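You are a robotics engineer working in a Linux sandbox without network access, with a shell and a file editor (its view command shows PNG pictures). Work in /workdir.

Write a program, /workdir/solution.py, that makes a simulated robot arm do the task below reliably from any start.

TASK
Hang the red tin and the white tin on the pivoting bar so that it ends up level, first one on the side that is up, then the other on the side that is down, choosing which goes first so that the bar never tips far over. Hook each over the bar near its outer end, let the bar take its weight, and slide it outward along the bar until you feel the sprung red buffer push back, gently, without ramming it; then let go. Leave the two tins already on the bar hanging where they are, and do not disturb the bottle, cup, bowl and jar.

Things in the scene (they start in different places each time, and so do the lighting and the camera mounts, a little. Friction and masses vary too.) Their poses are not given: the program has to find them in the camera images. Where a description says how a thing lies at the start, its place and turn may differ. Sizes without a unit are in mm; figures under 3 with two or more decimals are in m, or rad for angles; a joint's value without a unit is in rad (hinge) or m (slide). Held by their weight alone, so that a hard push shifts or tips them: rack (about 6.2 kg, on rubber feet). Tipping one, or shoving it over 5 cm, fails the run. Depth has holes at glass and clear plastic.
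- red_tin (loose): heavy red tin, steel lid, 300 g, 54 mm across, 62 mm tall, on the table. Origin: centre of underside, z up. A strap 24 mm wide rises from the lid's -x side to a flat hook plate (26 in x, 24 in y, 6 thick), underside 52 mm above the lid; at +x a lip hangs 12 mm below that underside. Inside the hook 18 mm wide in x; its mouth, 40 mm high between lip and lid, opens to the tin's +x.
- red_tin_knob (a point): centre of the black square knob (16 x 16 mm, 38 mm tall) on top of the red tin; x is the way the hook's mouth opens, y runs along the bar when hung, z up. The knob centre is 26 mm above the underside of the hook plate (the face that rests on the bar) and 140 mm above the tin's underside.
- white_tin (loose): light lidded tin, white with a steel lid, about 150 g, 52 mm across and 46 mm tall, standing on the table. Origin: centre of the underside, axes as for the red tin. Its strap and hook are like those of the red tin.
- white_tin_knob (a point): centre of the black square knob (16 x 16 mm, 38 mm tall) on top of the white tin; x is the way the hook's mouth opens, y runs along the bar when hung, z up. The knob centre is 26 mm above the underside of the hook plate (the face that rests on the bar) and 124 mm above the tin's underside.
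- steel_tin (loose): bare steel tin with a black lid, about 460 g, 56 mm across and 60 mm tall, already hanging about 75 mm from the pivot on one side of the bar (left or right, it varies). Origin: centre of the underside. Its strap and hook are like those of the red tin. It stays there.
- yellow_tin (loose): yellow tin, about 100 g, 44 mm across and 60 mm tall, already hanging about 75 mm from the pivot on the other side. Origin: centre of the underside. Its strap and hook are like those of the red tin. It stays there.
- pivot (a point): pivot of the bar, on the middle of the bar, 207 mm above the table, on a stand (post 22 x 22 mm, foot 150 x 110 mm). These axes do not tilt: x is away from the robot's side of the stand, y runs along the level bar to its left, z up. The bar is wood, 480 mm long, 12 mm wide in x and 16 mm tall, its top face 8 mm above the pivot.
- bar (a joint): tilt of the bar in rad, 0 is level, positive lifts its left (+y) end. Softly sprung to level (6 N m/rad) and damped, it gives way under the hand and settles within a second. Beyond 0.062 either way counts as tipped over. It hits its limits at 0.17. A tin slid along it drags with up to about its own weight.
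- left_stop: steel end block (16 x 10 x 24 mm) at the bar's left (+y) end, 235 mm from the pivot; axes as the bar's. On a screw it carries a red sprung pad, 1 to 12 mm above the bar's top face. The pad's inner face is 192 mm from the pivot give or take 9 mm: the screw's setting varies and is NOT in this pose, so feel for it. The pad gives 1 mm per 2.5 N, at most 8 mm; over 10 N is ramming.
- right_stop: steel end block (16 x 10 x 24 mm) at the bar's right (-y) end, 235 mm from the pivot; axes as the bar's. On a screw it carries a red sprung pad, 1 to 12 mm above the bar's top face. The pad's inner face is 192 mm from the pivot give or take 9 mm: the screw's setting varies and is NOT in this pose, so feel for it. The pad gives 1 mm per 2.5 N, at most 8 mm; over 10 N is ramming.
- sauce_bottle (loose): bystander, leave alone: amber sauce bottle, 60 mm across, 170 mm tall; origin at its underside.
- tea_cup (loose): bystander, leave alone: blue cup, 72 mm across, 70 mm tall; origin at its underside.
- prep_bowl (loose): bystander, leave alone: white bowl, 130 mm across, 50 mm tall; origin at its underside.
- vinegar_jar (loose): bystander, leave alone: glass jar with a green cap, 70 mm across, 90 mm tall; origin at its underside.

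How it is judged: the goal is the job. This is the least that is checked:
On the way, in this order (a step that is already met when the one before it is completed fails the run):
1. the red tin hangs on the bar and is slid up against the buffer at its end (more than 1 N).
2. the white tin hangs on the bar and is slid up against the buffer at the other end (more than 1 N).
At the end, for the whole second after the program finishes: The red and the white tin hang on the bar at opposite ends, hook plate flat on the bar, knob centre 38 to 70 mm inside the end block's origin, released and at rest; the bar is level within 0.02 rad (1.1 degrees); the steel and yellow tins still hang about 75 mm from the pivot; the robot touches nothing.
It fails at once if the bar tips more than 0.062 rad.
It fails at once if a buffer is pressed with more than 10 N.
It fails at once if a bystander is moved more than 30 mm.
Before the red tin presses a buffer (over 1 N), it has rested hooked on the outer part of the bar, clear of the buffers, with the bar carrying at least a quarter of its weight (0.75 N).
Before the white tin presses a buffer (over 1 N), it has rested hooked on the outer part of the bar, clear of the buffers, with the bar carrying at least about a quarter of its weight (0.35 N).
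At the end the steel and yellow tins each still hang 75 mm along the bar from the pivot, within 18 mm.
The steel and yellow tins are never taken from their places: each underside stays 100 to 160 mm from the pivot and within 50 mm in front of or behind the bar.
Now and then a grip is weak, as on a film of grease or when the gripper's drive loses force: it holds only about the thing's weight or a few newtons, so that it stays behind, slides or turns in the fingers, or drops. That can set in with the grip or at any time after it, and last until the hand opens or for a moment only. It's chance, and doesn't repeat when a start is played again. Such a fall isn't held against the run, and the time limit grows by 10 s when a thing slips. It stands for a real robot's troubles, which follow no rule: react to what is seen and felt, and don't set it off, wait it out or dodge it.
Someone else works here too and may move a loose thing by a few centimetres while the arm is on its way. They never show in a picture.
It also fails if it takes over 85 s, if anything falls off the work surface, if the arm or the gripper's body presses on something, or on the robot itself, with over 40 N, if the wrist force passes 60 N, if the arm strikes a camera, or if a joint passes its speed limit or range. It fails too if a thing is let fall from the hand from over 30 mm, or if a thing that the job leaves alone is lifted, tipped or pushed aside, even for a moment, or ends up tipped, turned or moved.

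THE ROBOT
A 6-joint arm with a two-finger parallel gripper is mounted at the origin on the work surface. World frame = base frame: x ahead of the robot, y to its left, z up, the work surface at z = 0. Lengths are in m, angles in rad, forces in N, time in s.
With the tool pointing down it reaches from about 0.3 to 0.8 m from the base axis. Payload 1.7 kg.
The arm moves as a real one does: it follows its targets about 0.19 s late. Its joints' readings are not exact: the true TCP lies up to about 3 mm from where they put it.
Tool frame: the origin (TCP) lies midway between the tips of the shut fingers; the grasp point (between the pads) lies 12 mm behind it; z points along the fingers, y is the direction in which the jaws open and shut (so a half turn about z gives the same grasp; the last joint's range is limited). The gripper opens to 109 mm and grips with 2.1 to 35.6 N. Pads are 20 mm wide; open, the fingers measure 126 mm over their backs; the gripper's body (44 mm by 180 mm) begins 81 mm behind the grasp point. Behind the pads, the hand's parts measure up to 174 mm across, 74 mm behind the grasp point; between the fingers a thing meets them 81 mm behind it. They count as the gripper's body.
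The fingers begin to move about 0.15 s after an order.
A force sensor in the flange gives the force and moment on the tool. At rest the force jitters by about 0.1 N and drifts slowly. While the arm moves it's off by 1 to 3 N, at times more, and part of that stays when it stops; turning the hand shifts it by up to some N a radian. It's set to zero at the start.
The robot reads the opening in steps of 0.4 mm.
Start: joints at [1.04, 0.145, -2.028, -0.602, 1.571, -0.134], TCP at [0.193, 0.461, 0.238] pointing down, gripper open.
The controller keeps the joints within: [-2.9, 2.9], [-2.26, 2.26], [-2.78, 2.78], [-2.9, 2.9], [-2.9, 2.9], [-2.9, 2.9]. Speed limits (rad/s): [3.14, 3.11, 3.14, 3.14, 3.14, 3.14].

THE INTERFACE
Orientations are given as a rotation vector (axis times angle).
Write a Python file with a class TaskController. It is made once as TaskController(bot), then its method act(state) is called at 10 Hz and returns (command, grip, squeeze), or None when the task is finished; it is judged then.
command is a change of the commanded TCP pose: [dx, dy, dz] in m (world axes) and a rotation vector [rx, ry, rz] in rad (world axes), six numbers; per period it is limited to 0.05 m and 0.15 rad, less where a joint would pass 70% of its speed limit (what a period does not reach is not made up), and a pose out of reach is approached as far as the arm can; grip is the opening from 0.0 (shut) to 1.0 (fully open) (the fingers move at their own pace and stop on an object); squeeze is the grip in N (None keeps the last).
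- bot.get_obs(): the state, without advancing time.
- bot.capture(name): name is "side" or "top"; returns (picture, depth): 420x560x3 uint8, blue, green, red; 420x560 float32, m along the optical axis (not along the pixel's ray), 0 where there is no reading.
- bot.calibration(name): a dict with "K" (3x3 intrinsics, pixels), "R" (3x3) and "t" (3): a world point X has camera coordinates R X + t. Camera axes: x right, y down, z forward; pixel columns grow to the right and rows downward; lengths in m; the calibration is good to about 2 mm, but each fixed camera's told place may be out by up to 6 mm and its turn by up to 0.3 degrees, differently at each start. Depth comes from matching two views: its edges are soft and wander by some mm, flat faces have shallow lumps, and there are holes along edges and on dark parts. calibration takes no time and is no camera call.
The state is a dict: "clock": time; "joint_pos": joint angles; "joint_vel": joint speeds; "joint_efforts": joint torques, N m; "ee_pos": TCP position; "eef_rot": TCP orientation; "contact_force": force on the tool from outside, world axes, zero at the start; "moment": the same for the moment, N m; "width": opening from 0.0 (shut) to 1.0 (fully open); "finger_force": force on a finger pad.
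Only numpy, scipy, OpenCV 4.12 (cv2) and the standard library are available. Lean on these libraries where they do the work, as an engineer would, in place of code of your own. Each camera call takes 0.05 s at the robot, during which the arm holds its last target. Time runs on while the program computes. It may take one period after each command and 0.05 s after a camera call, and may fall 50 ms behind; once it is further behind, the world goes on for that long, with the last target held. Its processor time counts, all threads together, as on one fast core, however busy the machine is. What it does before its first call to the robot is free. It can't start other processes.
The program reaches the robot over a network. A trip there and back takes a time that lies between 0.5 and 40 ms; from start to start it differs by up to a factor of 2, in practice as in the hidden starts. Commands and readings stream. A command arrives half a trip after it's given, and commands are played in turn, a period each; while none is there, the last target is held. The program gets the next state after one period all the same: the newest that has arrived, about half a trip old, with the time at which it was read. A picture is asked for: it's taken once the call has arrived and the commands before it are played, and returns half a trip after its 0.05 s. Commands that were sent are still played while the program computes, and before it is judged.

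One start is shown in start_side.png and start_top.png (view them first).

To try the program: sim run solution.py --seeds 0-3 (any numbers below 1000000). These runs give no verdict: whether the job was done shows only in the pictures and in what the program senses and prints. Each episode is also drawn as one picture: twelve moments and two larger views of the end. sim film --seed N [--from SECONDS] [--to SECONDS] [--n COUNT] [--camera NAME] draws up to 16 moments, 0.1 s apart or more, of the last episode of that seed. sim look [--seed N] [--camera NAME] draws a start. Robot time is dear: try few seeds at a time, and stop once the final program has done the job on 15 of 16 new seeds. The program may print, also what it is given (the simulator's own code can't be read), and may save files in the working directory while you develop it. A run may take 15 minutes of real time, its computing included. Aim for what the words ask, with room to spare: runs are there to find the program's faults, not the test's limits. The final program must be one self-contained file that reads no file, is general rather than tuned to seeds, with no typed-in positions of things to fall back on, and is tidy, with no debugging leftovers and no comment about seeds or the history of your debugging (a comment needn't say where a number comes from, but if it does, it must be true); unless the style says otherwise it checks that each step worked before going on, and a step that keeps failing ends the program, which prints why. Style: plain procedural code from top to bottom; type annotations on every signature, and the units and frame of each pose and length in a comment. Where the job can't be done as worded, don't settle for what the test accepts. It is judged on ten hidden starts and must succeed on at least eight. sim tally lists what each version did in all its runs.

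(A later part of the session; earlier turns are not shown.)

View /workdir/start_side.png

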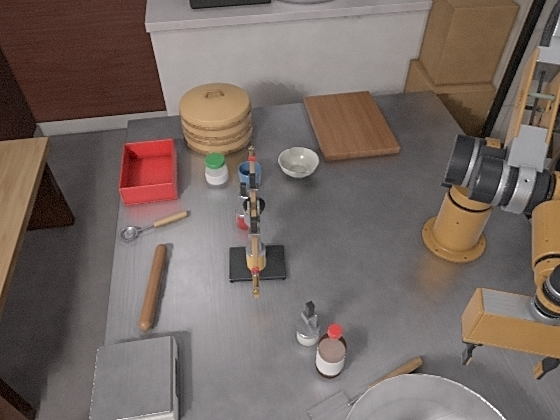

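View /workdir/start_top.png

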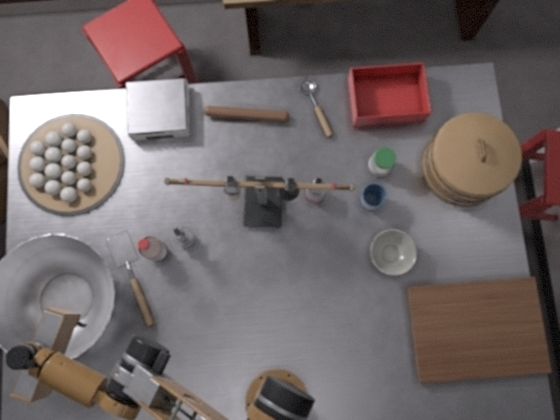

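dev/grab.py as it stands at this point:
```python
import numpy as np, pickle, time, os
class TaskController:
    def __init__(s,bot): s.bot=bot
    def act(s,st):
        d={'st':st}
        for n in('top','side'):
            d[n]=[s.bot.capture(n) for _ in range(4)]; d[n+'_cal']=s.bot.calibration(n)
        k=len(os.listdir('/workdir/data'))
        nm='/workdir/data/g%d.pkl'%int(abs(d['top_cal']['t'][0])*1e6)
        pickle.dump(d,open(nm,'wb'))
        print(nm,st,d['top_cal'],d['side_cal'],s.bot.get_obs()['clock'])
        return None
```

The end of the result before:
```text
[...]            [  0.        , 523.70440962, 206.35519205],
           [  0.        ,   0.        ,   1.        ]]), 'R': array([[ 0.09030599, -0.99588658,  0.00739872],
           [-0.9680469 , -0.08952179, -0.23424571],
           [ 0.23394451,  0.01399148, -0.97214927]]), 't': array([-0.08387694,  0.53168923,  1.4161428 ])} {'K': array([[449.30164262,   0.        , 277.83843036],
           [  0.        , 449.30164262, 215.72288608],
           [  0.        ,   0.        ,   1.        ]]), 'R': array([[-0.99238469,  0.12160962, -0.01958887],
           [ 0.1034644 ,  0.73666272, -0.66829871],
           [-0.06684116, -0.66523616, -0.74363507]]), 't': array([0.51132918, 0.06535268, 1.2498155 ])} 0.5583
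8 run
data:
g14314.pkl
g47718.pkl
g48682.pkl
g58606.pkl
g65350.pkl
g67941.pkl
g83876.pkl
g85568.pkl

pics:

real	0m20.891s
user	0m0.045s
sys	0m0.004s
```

```bash
cd /workdir; i=0; for n in 65350 14314 85568 67941 47718 48682 58606 83876; do mv data/g$n.pkl data/s$i.pkl; i=$((i+1)); done
cat > dev/common.py <<'E'
import numpy as np, pickle, cv2
def load(i): return pickle.load(open(f'/workdir/data/s{i}.pkl','rb'))
def proj(cal,X):
    p=(np.atleast_2d(X)@cal['R'].T+cal['t'])@cal['K'].T; return p[:,:2]/p[:,2:]
def cloud(cal,d):
    v,u=np.indices(d.shape); K=cal['K']
    P=np.stack([(u-K[0,2])/K[0,0]*d,(v-K[1,2])/K[1,1]*d,d],-1)
    return (P-cal['t'])@cal['R']
E
cat > dev/v1.py <<'E'
from common import *
rows=[]
for i in range(8):
    d=load(i); rows.append(np.hstack([d['top'][0][0][100:340,100:440],d['side'][0][0][130:370,130:420]]))
im=np.vstack([np.hstack(rows[k:k+2]) for k in range(0,8,2)])
cv2.imwrite('/workdir/dev/a.png',cv2.resize(im,None,fx=1.5,fy=1.5,interpolation=cv2.INTER_CUBIC))
d=load(0); out=[]
for n,sl in(('top',np.s_[150:290,130:400]),('side',np.s_[140:380,190:380])):
    c=d[n+'_cal']; print(-c['R'].T@c['t'])
    im=np.mean([f[0] for f in d[n]],0).astype(np.uint8); D=d[n][0][1]
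    print([np.std((d[n][0][k].astype(float)-d[n][1][k])[(D>0)&(d[n][1][1]>0)]) for k in (0,1)])
    z=cloud(c,D)[...,2]; h=cv2.applyColorMap(np.clip(z/0.26*255,0,255).astype(np.uint8),cv2.COLORMAP_TURBO); h[D==0]=0
    f=5 if n=='top' else 4
    st=np.vstack if n=='top' else np.hstack
    cv2.imwrite(f'/workdir/dev/{n}.png',st([cv2.resize(im[sl],None,fx=f,fy=f,interpolation=cv2.INTER_CUBIC),cv2.resize(h[sl],None,fx=f,fy=f,interpolation=cv2.INTER_NEAREST)]))
E
cd dev; python3 v1.py
```

View /workdir/dev/a.png

View /workdir/dev/top.png

View /workdir/dev/side.png

```text
[ 0.20675388 -0.05562817  1.51150667]
[np.float64(2.3726541922919795), np.float64(0.008624911831683556)]
[0.59157323 0.72702389 0.98925724]
[np.float64(4.133273667543786), np.float64(0.010050042222913043)]
```

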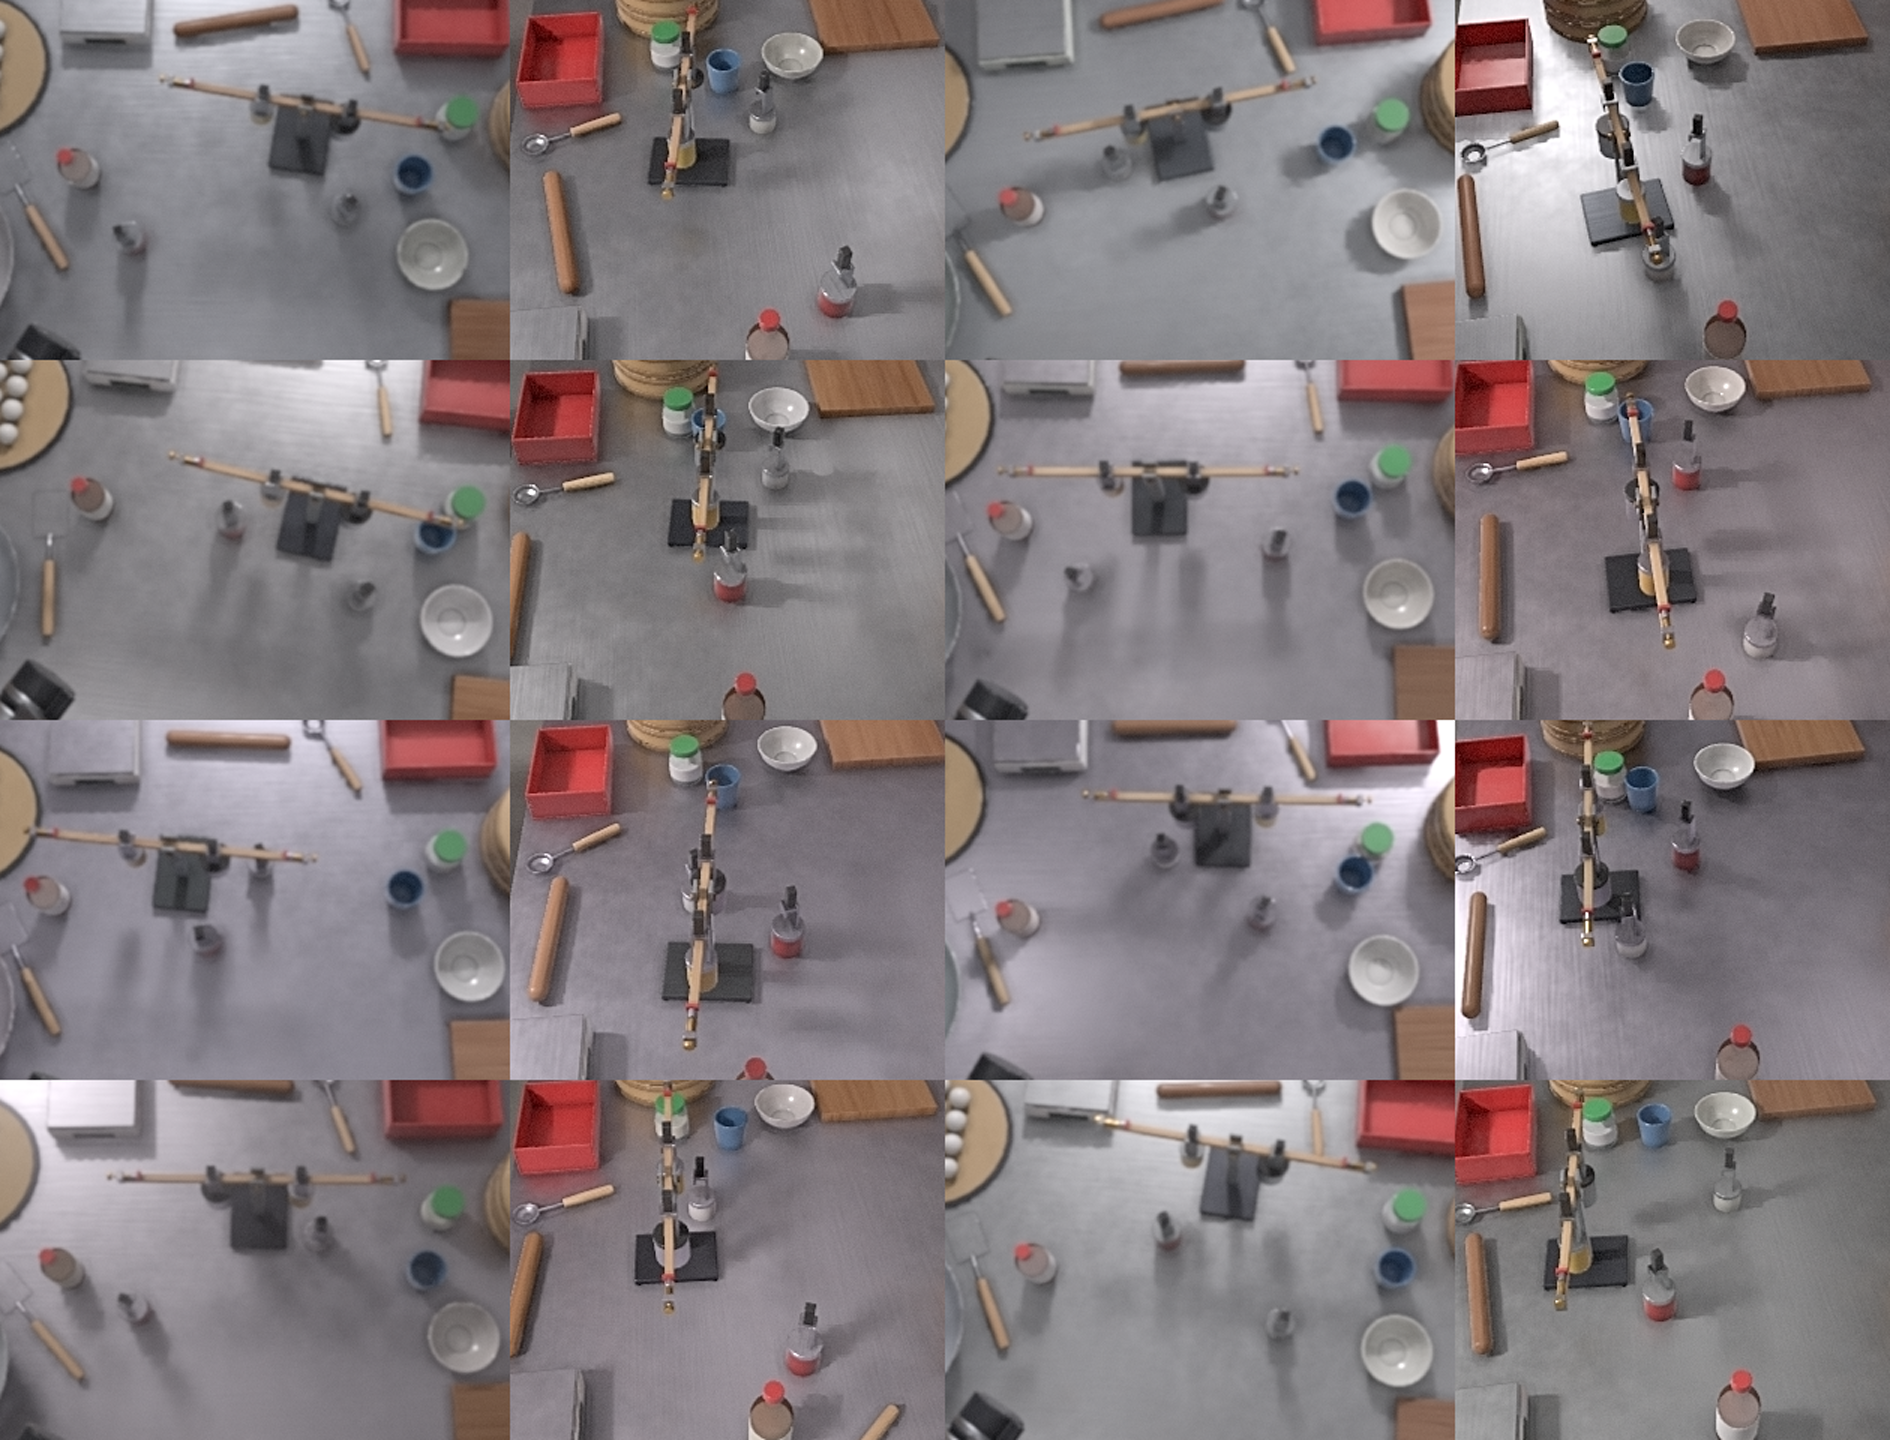

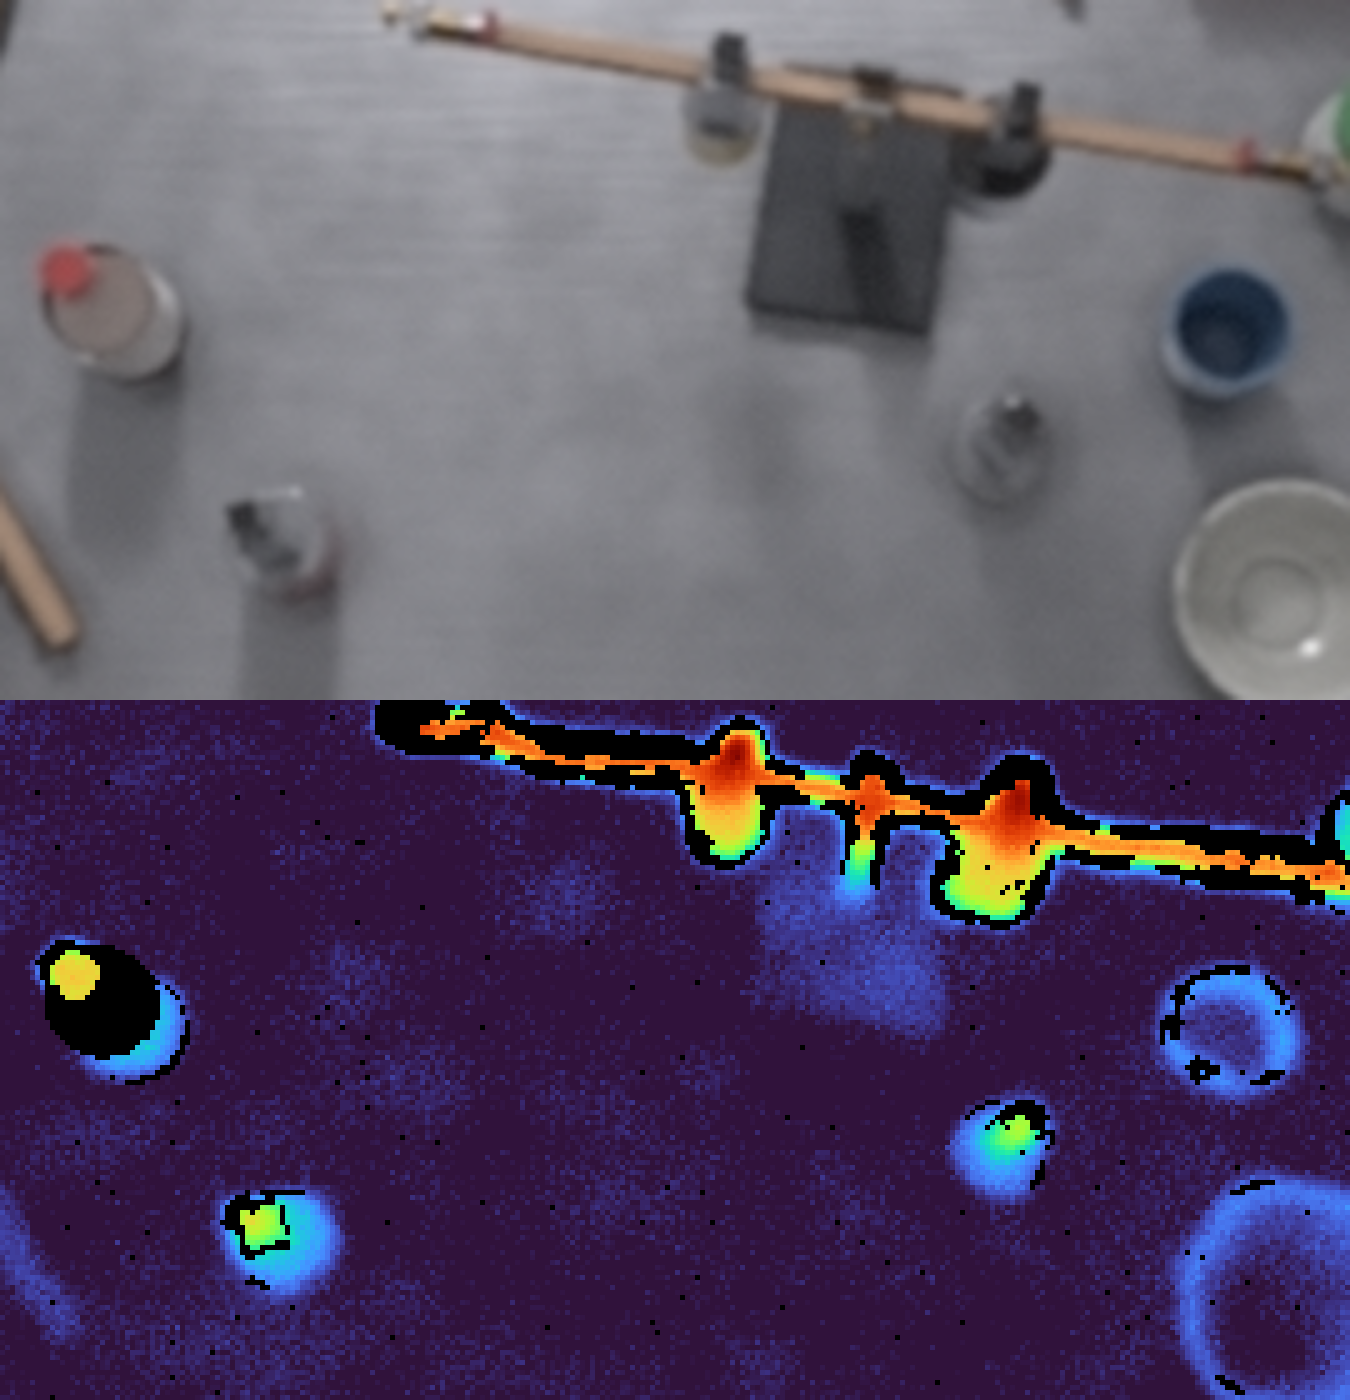

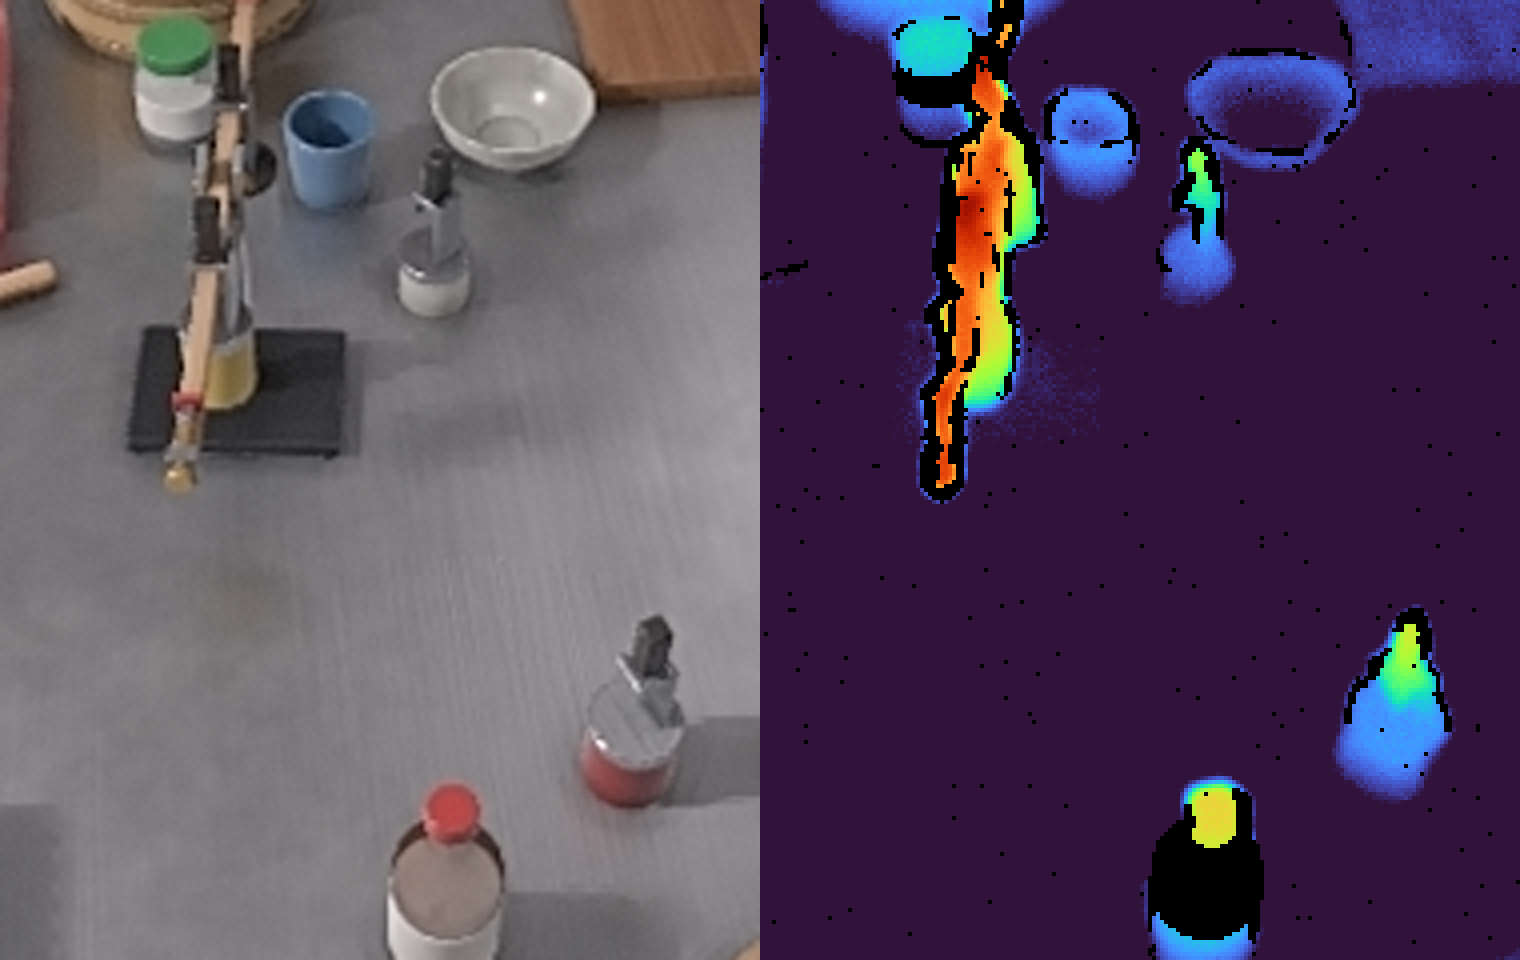

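```bash
cd /workdir/dev; cat > v2.py <<'E'
from common import *
from scipy import ndimage as ni
tiles=[]
for i in range(8):
    d=load(i); c=d['top_cal']
    D=np.stack([f[1] for f in d['top']]); D[D==0]=np.nan; D=np.nan_to_num(np.nanmedian(D,0))
    P=cloud(c,D); m=(D>0)&(P[...,2]>.1)&(P[...,2]<.17)&(P[...,0]>.25)&(P[...,0]<.62)&(abs(P[...,1])<.33)
    l,n=ni.label(m)
    hi=(D>0)&(P[...,2]>.18)&(P[...,0]>.4)&(P[...,0]<.75)&(abs(P[...,1])<.4)
    B=P[hi]; print(i,'bar',np.polyfit(B[:,1],B[:,0],1).round(3),B[:,1].min().round(3),B[:,1].max().round(3), 'table z',np.median(P[250:300,220:320,2]).round(4))
    for k in range(1,n+1):
        q=P[l==k]; 
        if len(q)<25 or np.min(np.linalg.norm(B[:,:2]-q.mean(0)[:2],axis=1))<0.03: continue
        X=np.median(q,0); print('  ',X.round(3),len(q),q[:,2].max().round(3))
        t=[]
        for nm in('side','top'):
            im=np.mean([f[0] for f in d[nm]],0).astype(np.uint8)
            u=proj(d[nm+'_cal'],[X[0],X[1],.075])[0]
            t.append(cv2.resize(cv2.getRectSubPix(im,(44,64 if nm=='side' else 44),(float(round(u[0]))+.5,float(round(u[1]))+.5)),None,fx=5.5,fy=5.5,interpolation=cv2.INTER_CUBIC))
        t=np.vstack(t); cv2.putText(t,str(i),(3,20),0,.7,(0,255,255),2); tiles.append(t)
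while len(tiles)%8: tiles.append(tiles[0]*0)
cv2.imwrite('a.png',np.vstack([np.hstack(tiles[k:k+8]) for k in range(0,len(tiles),8)]))
E
python3 v2.py 2>/dev/null; cd ..; sim look --seed 4; ls pics
```

View /workdir/dev/a.png

```text
0 bar [0.149 0.614] -0.358 0.133 table z -0.0002
   [0.506 0.31  0.161] 80 0.169
   [ 0.439 -0.192  0.118] 41 0.136
   [0.378 0.209 0.123] 71 0.153
1 bar [-0.12   0.599] -0.236 0.25 table z -0.0073
   [0.546 0.131 0.112] 32 0.128
   [0.479 0.307 0.161] 110 0.169
   [ 0.457 -0.063  0.118] 64 0.143
2 bar [0.121 0.565] -0.346 0.142 table z 0.0002
   [0.526 0.314 0.165] 73 0.17
   [0.52  0.05  0.121] 66 0.149
   [ 0.405 -0.205  0.116] 48 0.131
3 bar [-0.02   0.565] -0.181 0.308 table z 0.0028
   [0.497 0.324 0.166] 27 0.17
   [ 0.465 -0.17   0.124] 102 0.159
   [0.396 0.201 0.115] 49 0.133
4 bar [0.139 0.568] -0.12 0.369 table z -0.0071
   [0.436 0.07  0.12 ] 50 0.141
5 bar [0.052 0.646] -0.328 0.168 table z -0.0033
   [0.588 0.042 0.116] 33 0.13
   [0.463 0.315 0.16 ] 94 0.165
   [ 0.462 -0.146  0.124] 75 0.148
6 bar [0.024 0.622] -0.276 0.206 table z -0.0031
   [ 0.562 -0.153  0.115] 37 0.129
   [0.496 0.323 0.16 ] 51 0.167
   [0.426 0.19  0.124] 71 0.148
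7 bar [0.083 0.678] -0.296 0.195 table z -0.0054
   [0.549 0.065 0.119] 80 0.145
   [0.461 0.3   0.161] 91 0.168
   [ 0.394 -0.164  0.118] 44 0.133
picture: /workdir/pics/look_1.png
look_1.png
```

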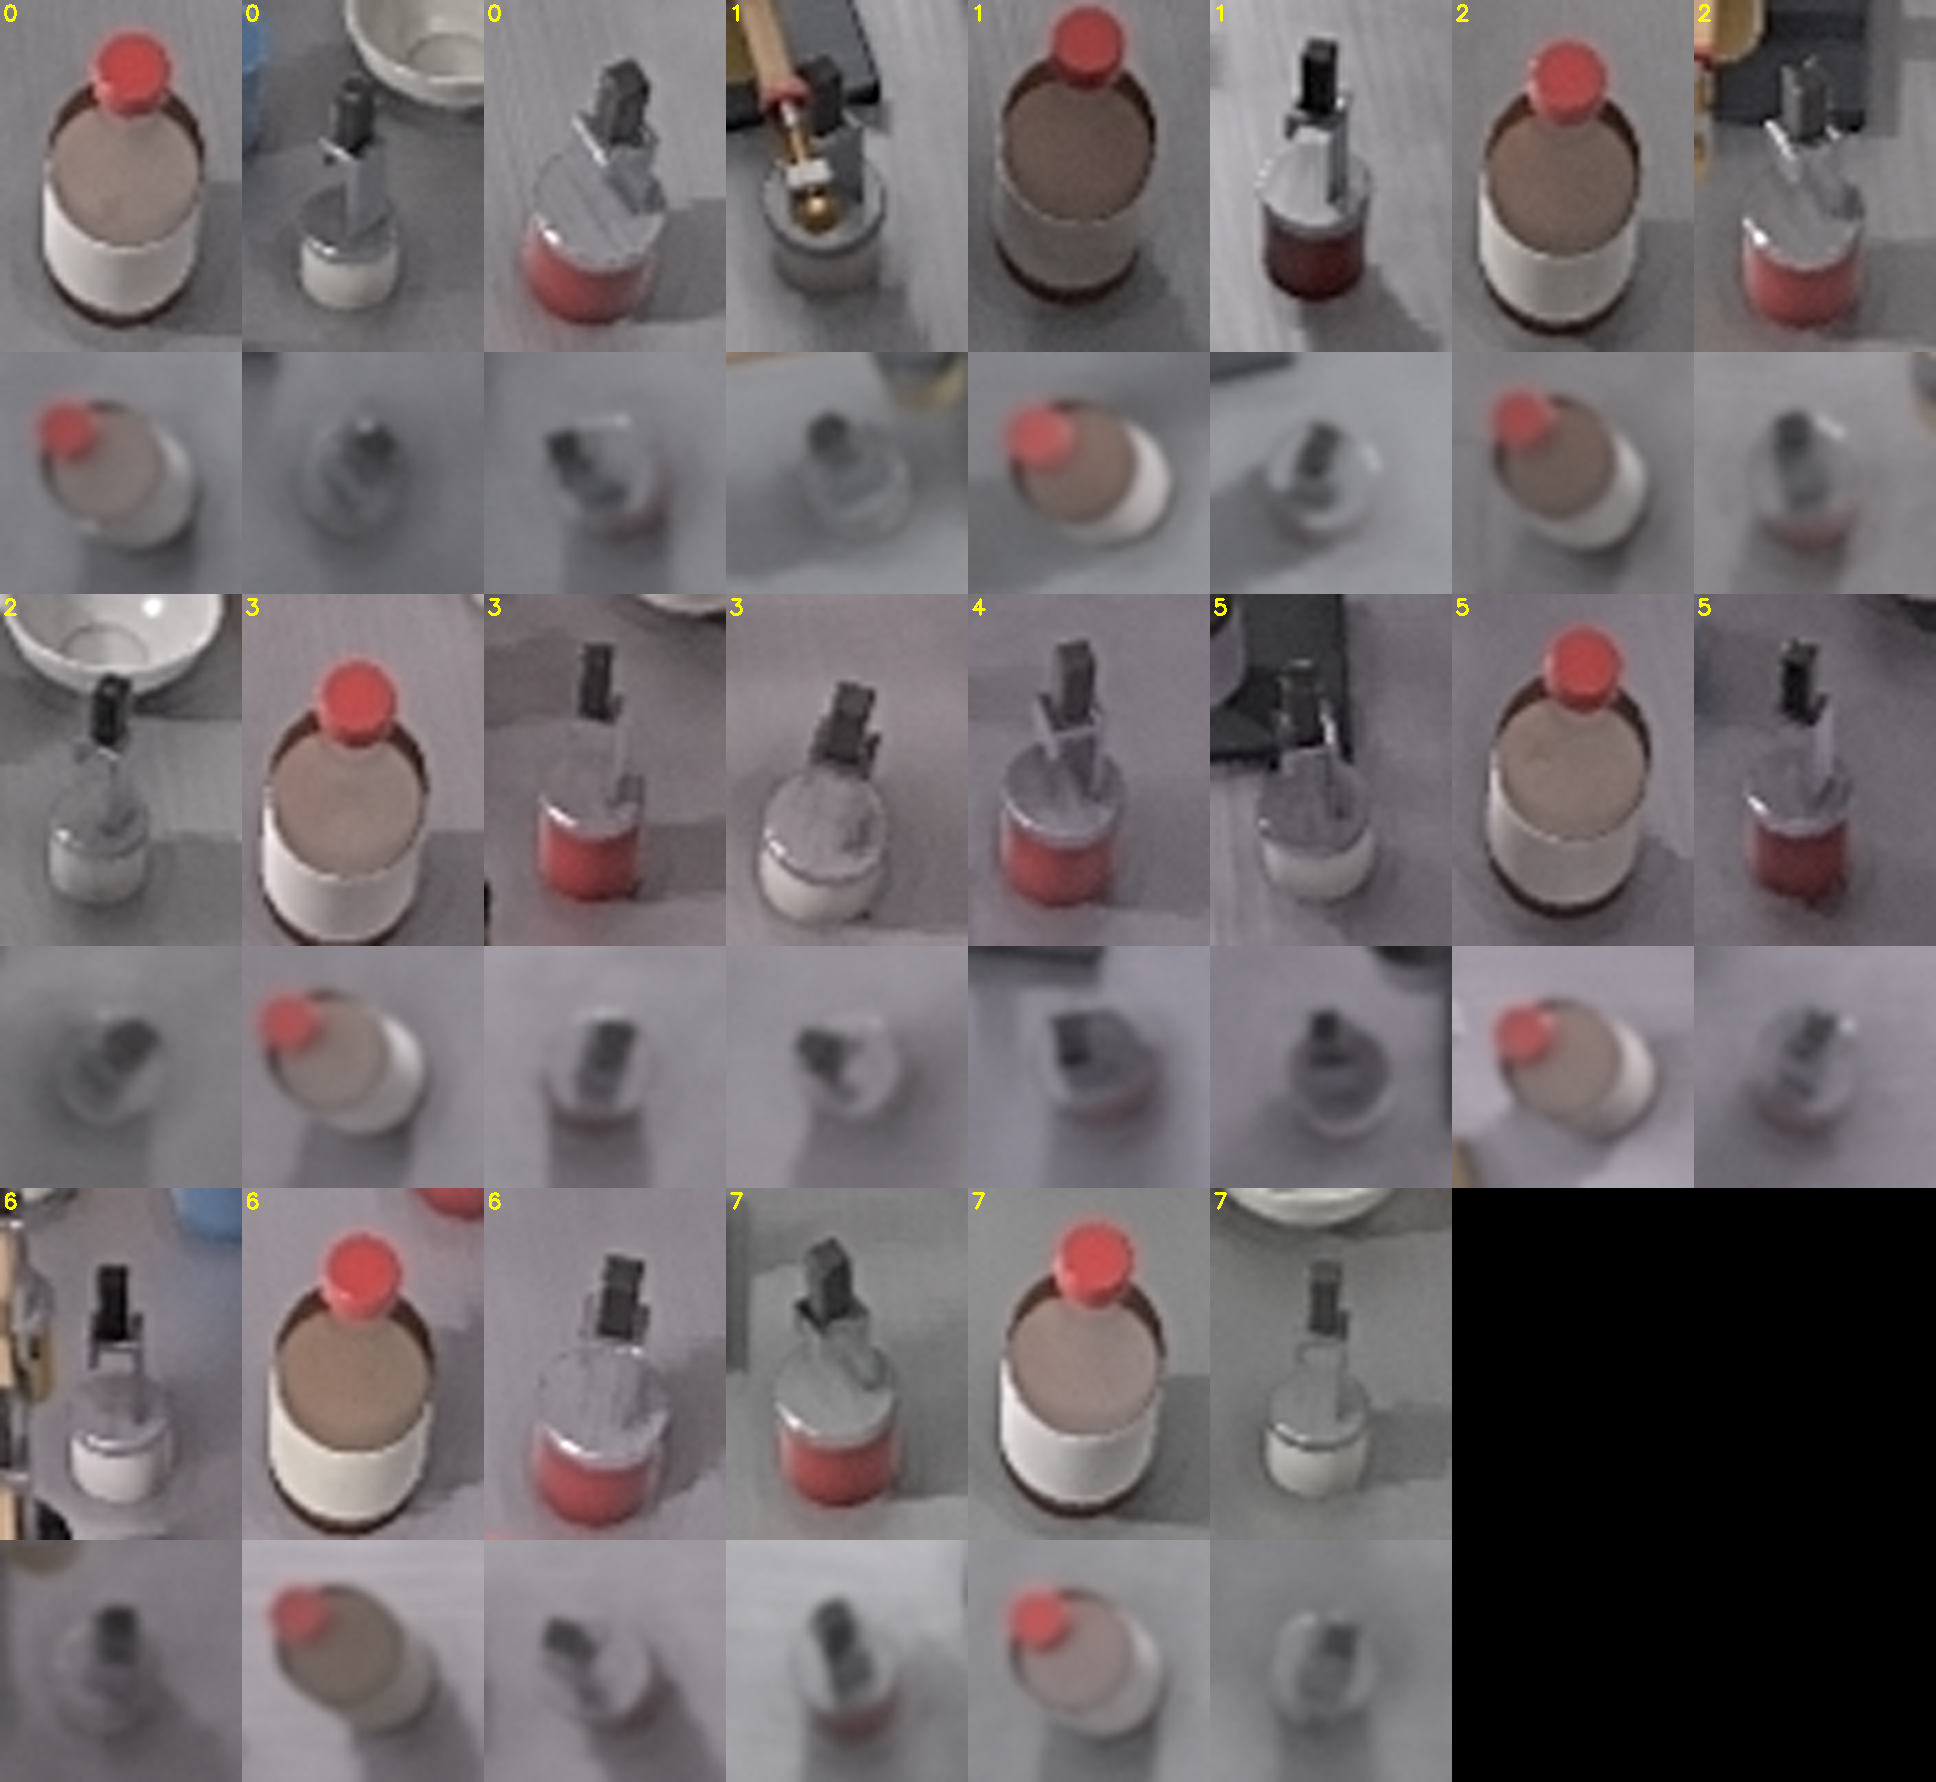

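```bash
cd /workdir; cat > dev/grab.py <<'E'
import numpy as np, pickle
class TaskController:
    def __init__(s,bot): s.bot=bot
    def act(s,st):
        d={'st':st}
        for n in('top','side'):
            d[n]=[s.bot.capture(n) for _ in range(3)]; d[n+'_cal']=s.bot.calibration(n)
        nm='/workdir/data/g%d.pkl'%int(abs(d['top_cal']['t'][0])*1e7)
        pickle.dump(d,open(nm,'wb'))
        print('FILE',nm)
        return None
E
cat > dev/ren.py <<'E'
import sys,re,os
pre=sys.argv[1]
for l in sys.stdin:
    m=re.match(r'seed (\d+)',l)
    if m: s=m.group(1)
    m=re.search(r'FILE (\S+)',l)
    if m:
        os.rename(m.group(1),f'/workdir/data/{pre}{s}.pkl')
    elif len(sys.argv)>2: print(l,end='')
E
sim run dev/grab.py --seeds 8-27 | python3 dev/ren.py s
cat > dev/explore.py <<'E'
import numpy as np, pickle
from scipy.spatial.transform import Rotation as Ro
def ori(yaw,pitch): return Ro.from_euler('z',yaw)*Ro.from_euler('y',-pitch)*Ro.from_rotvec([np.pi,0,0])
class TaskController:
    def __init__(s,bot): s.bot=bot; s.g=None; s.log=[]; s.shots=[]
    def act(s,st):
        s.st=st
        if s.g is None: s.p=st['ee_pos'].copy(); s.R=Ro.from_rotvec(st['eef_rot']); s.grip=1.; s.g=s.run()
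        s.log.append(dict(st,cmd=s.p.copy(),cmdR=s.R.as_rotvec()))
        c=next(s.g,None)
        if c is None:
            nm='/workdir/data/g%d.pkl'%int(abs(s.bot.calibration('top')['t'][0])*1e7)
            pickle.dump(dict(log=s.log,shots=s.shots,top_cal=s.bot.calibration('top'),side_cal=s.bot.calibration('side')),open(nm,'wb')); print('FILE',nm)
        return c
    def move(s,p,R,T,wait=6):
        p0,R0=s.p.copy(),s.R; rv=(R*R0.inv()).as_rotvec(); n=int(T*10); a0=0
        for k in range(1,n+1):
            t=k/n; a=t*t*(3-2*t); d=a-a0; a0=a
            s.p=s.p+d*(np.array(p)-p0); s.R=Ro.from_rotvec(d*rv)*s.R
            yield np.r_[d*(np.array(p)-p0),d*rv],s.grip,30
        for k in range(wait): yield np.zeros(6),s.grip,30
    def shot(s): s.shots.append(dict(st=s.bot.get_obs(),top=s.bot.capture('top'),side=s.bot.capture('side')))
    def run(s):
        s.shot()
        yield from s.move([.25,.40,.33],s.R,1,0)
        yield from s.move([.42,.0,.28],ori(0,0),2); s.shot()
        s.grip=0; yield from s.move(s.p,s.R,1,8); s.shot()
        yield from s.move(s.p+[0,.03,0],s.R,3); 
        yield from s.move(s.p+[0,0,-.02],s.R,1); 
        yield from s.move([.47,.0,.26],ori(0,.8),1.5); s.shot()
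        s.grip=.5; yield from s.move(s.p,s.R,.5,6); s.shot()
        yield from s.move([.47,.1,.26],ori(.5,1.2),1.5); s.shot()
        yield from s.move([.47,-.1,.26],ori(-.6,1.0),2); s.shot()
        yield from s.move([.42,.15,.28],ori(1.57,0),2.5); s.shot()
        s.grip=1; yield from s.move(s.p,s.R,.5,6); s.shot()
E
sim run dev/explore.py --seeds 7 | python3 dev/ren.py e v
cd dev; cat > v3.py <<'E'
from common import *
rows=[]
for i in range(8,28):
    d=load(i); t=np.hstack([d['top'][0][0][130:320,120:420],d['side'][0][0][150:340,190:350]]).copy(); cv2.putText(t,str(i),(3,20),0,.6,(0,255,255),2); rows.append(t)
im=np.vstack([np.hstack(rows[k:k+4]) for k in range(0,20,4)])
cv2.imwrite('a.png',cv2.resize(im,None,fx=1.08,fy=1.08,interpolation=cv2.INTER_CUBIC))
e=pickle.load(open('../data/e7.pkl','rb')); T=[]
for s in e['shots']:
    t=[]
    for n in('side','top'):
        u=proj(e[n+'_cal'],s['st']['ee_pos'])[0]; c=np.round(u)+[0,-15 if n=='side' else 15]
        im=cv2.resize(cv2.getRectSubPix(s[n][0],(121,121),tuple(c)),None,fx=4,fy=4,interpolation=cv2.INTER_CUBIC)
        cv2.circle(im,tuple(np.round((u-c+60.5)*4).astype(int).tolist()),2,(0,255,0),-1); t.append(im)
    T.append(np.vstack(t))
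T=T[1:]+[T[0]]
cv2.imwrite('b.png',np.vstack([np.hstack(T[:4]),np.hstack(T[4:8])]))
E
python3 v3.py; ls ../pics
```

View /workdir/dev/a.png

View /workdir/dev/b.png

```text
seed 7: ran (25.27 s)
  peaks (forces smoothed over 0.04 s; joint_speed as a share of its limit): {'wrist_N': 0.67, 'joint_speed': 0.69}
  printed:
seed 7 drawn, picture: /workdir/pics/film_29_7.png
1 run
film_29_7.png
look_1.png
```

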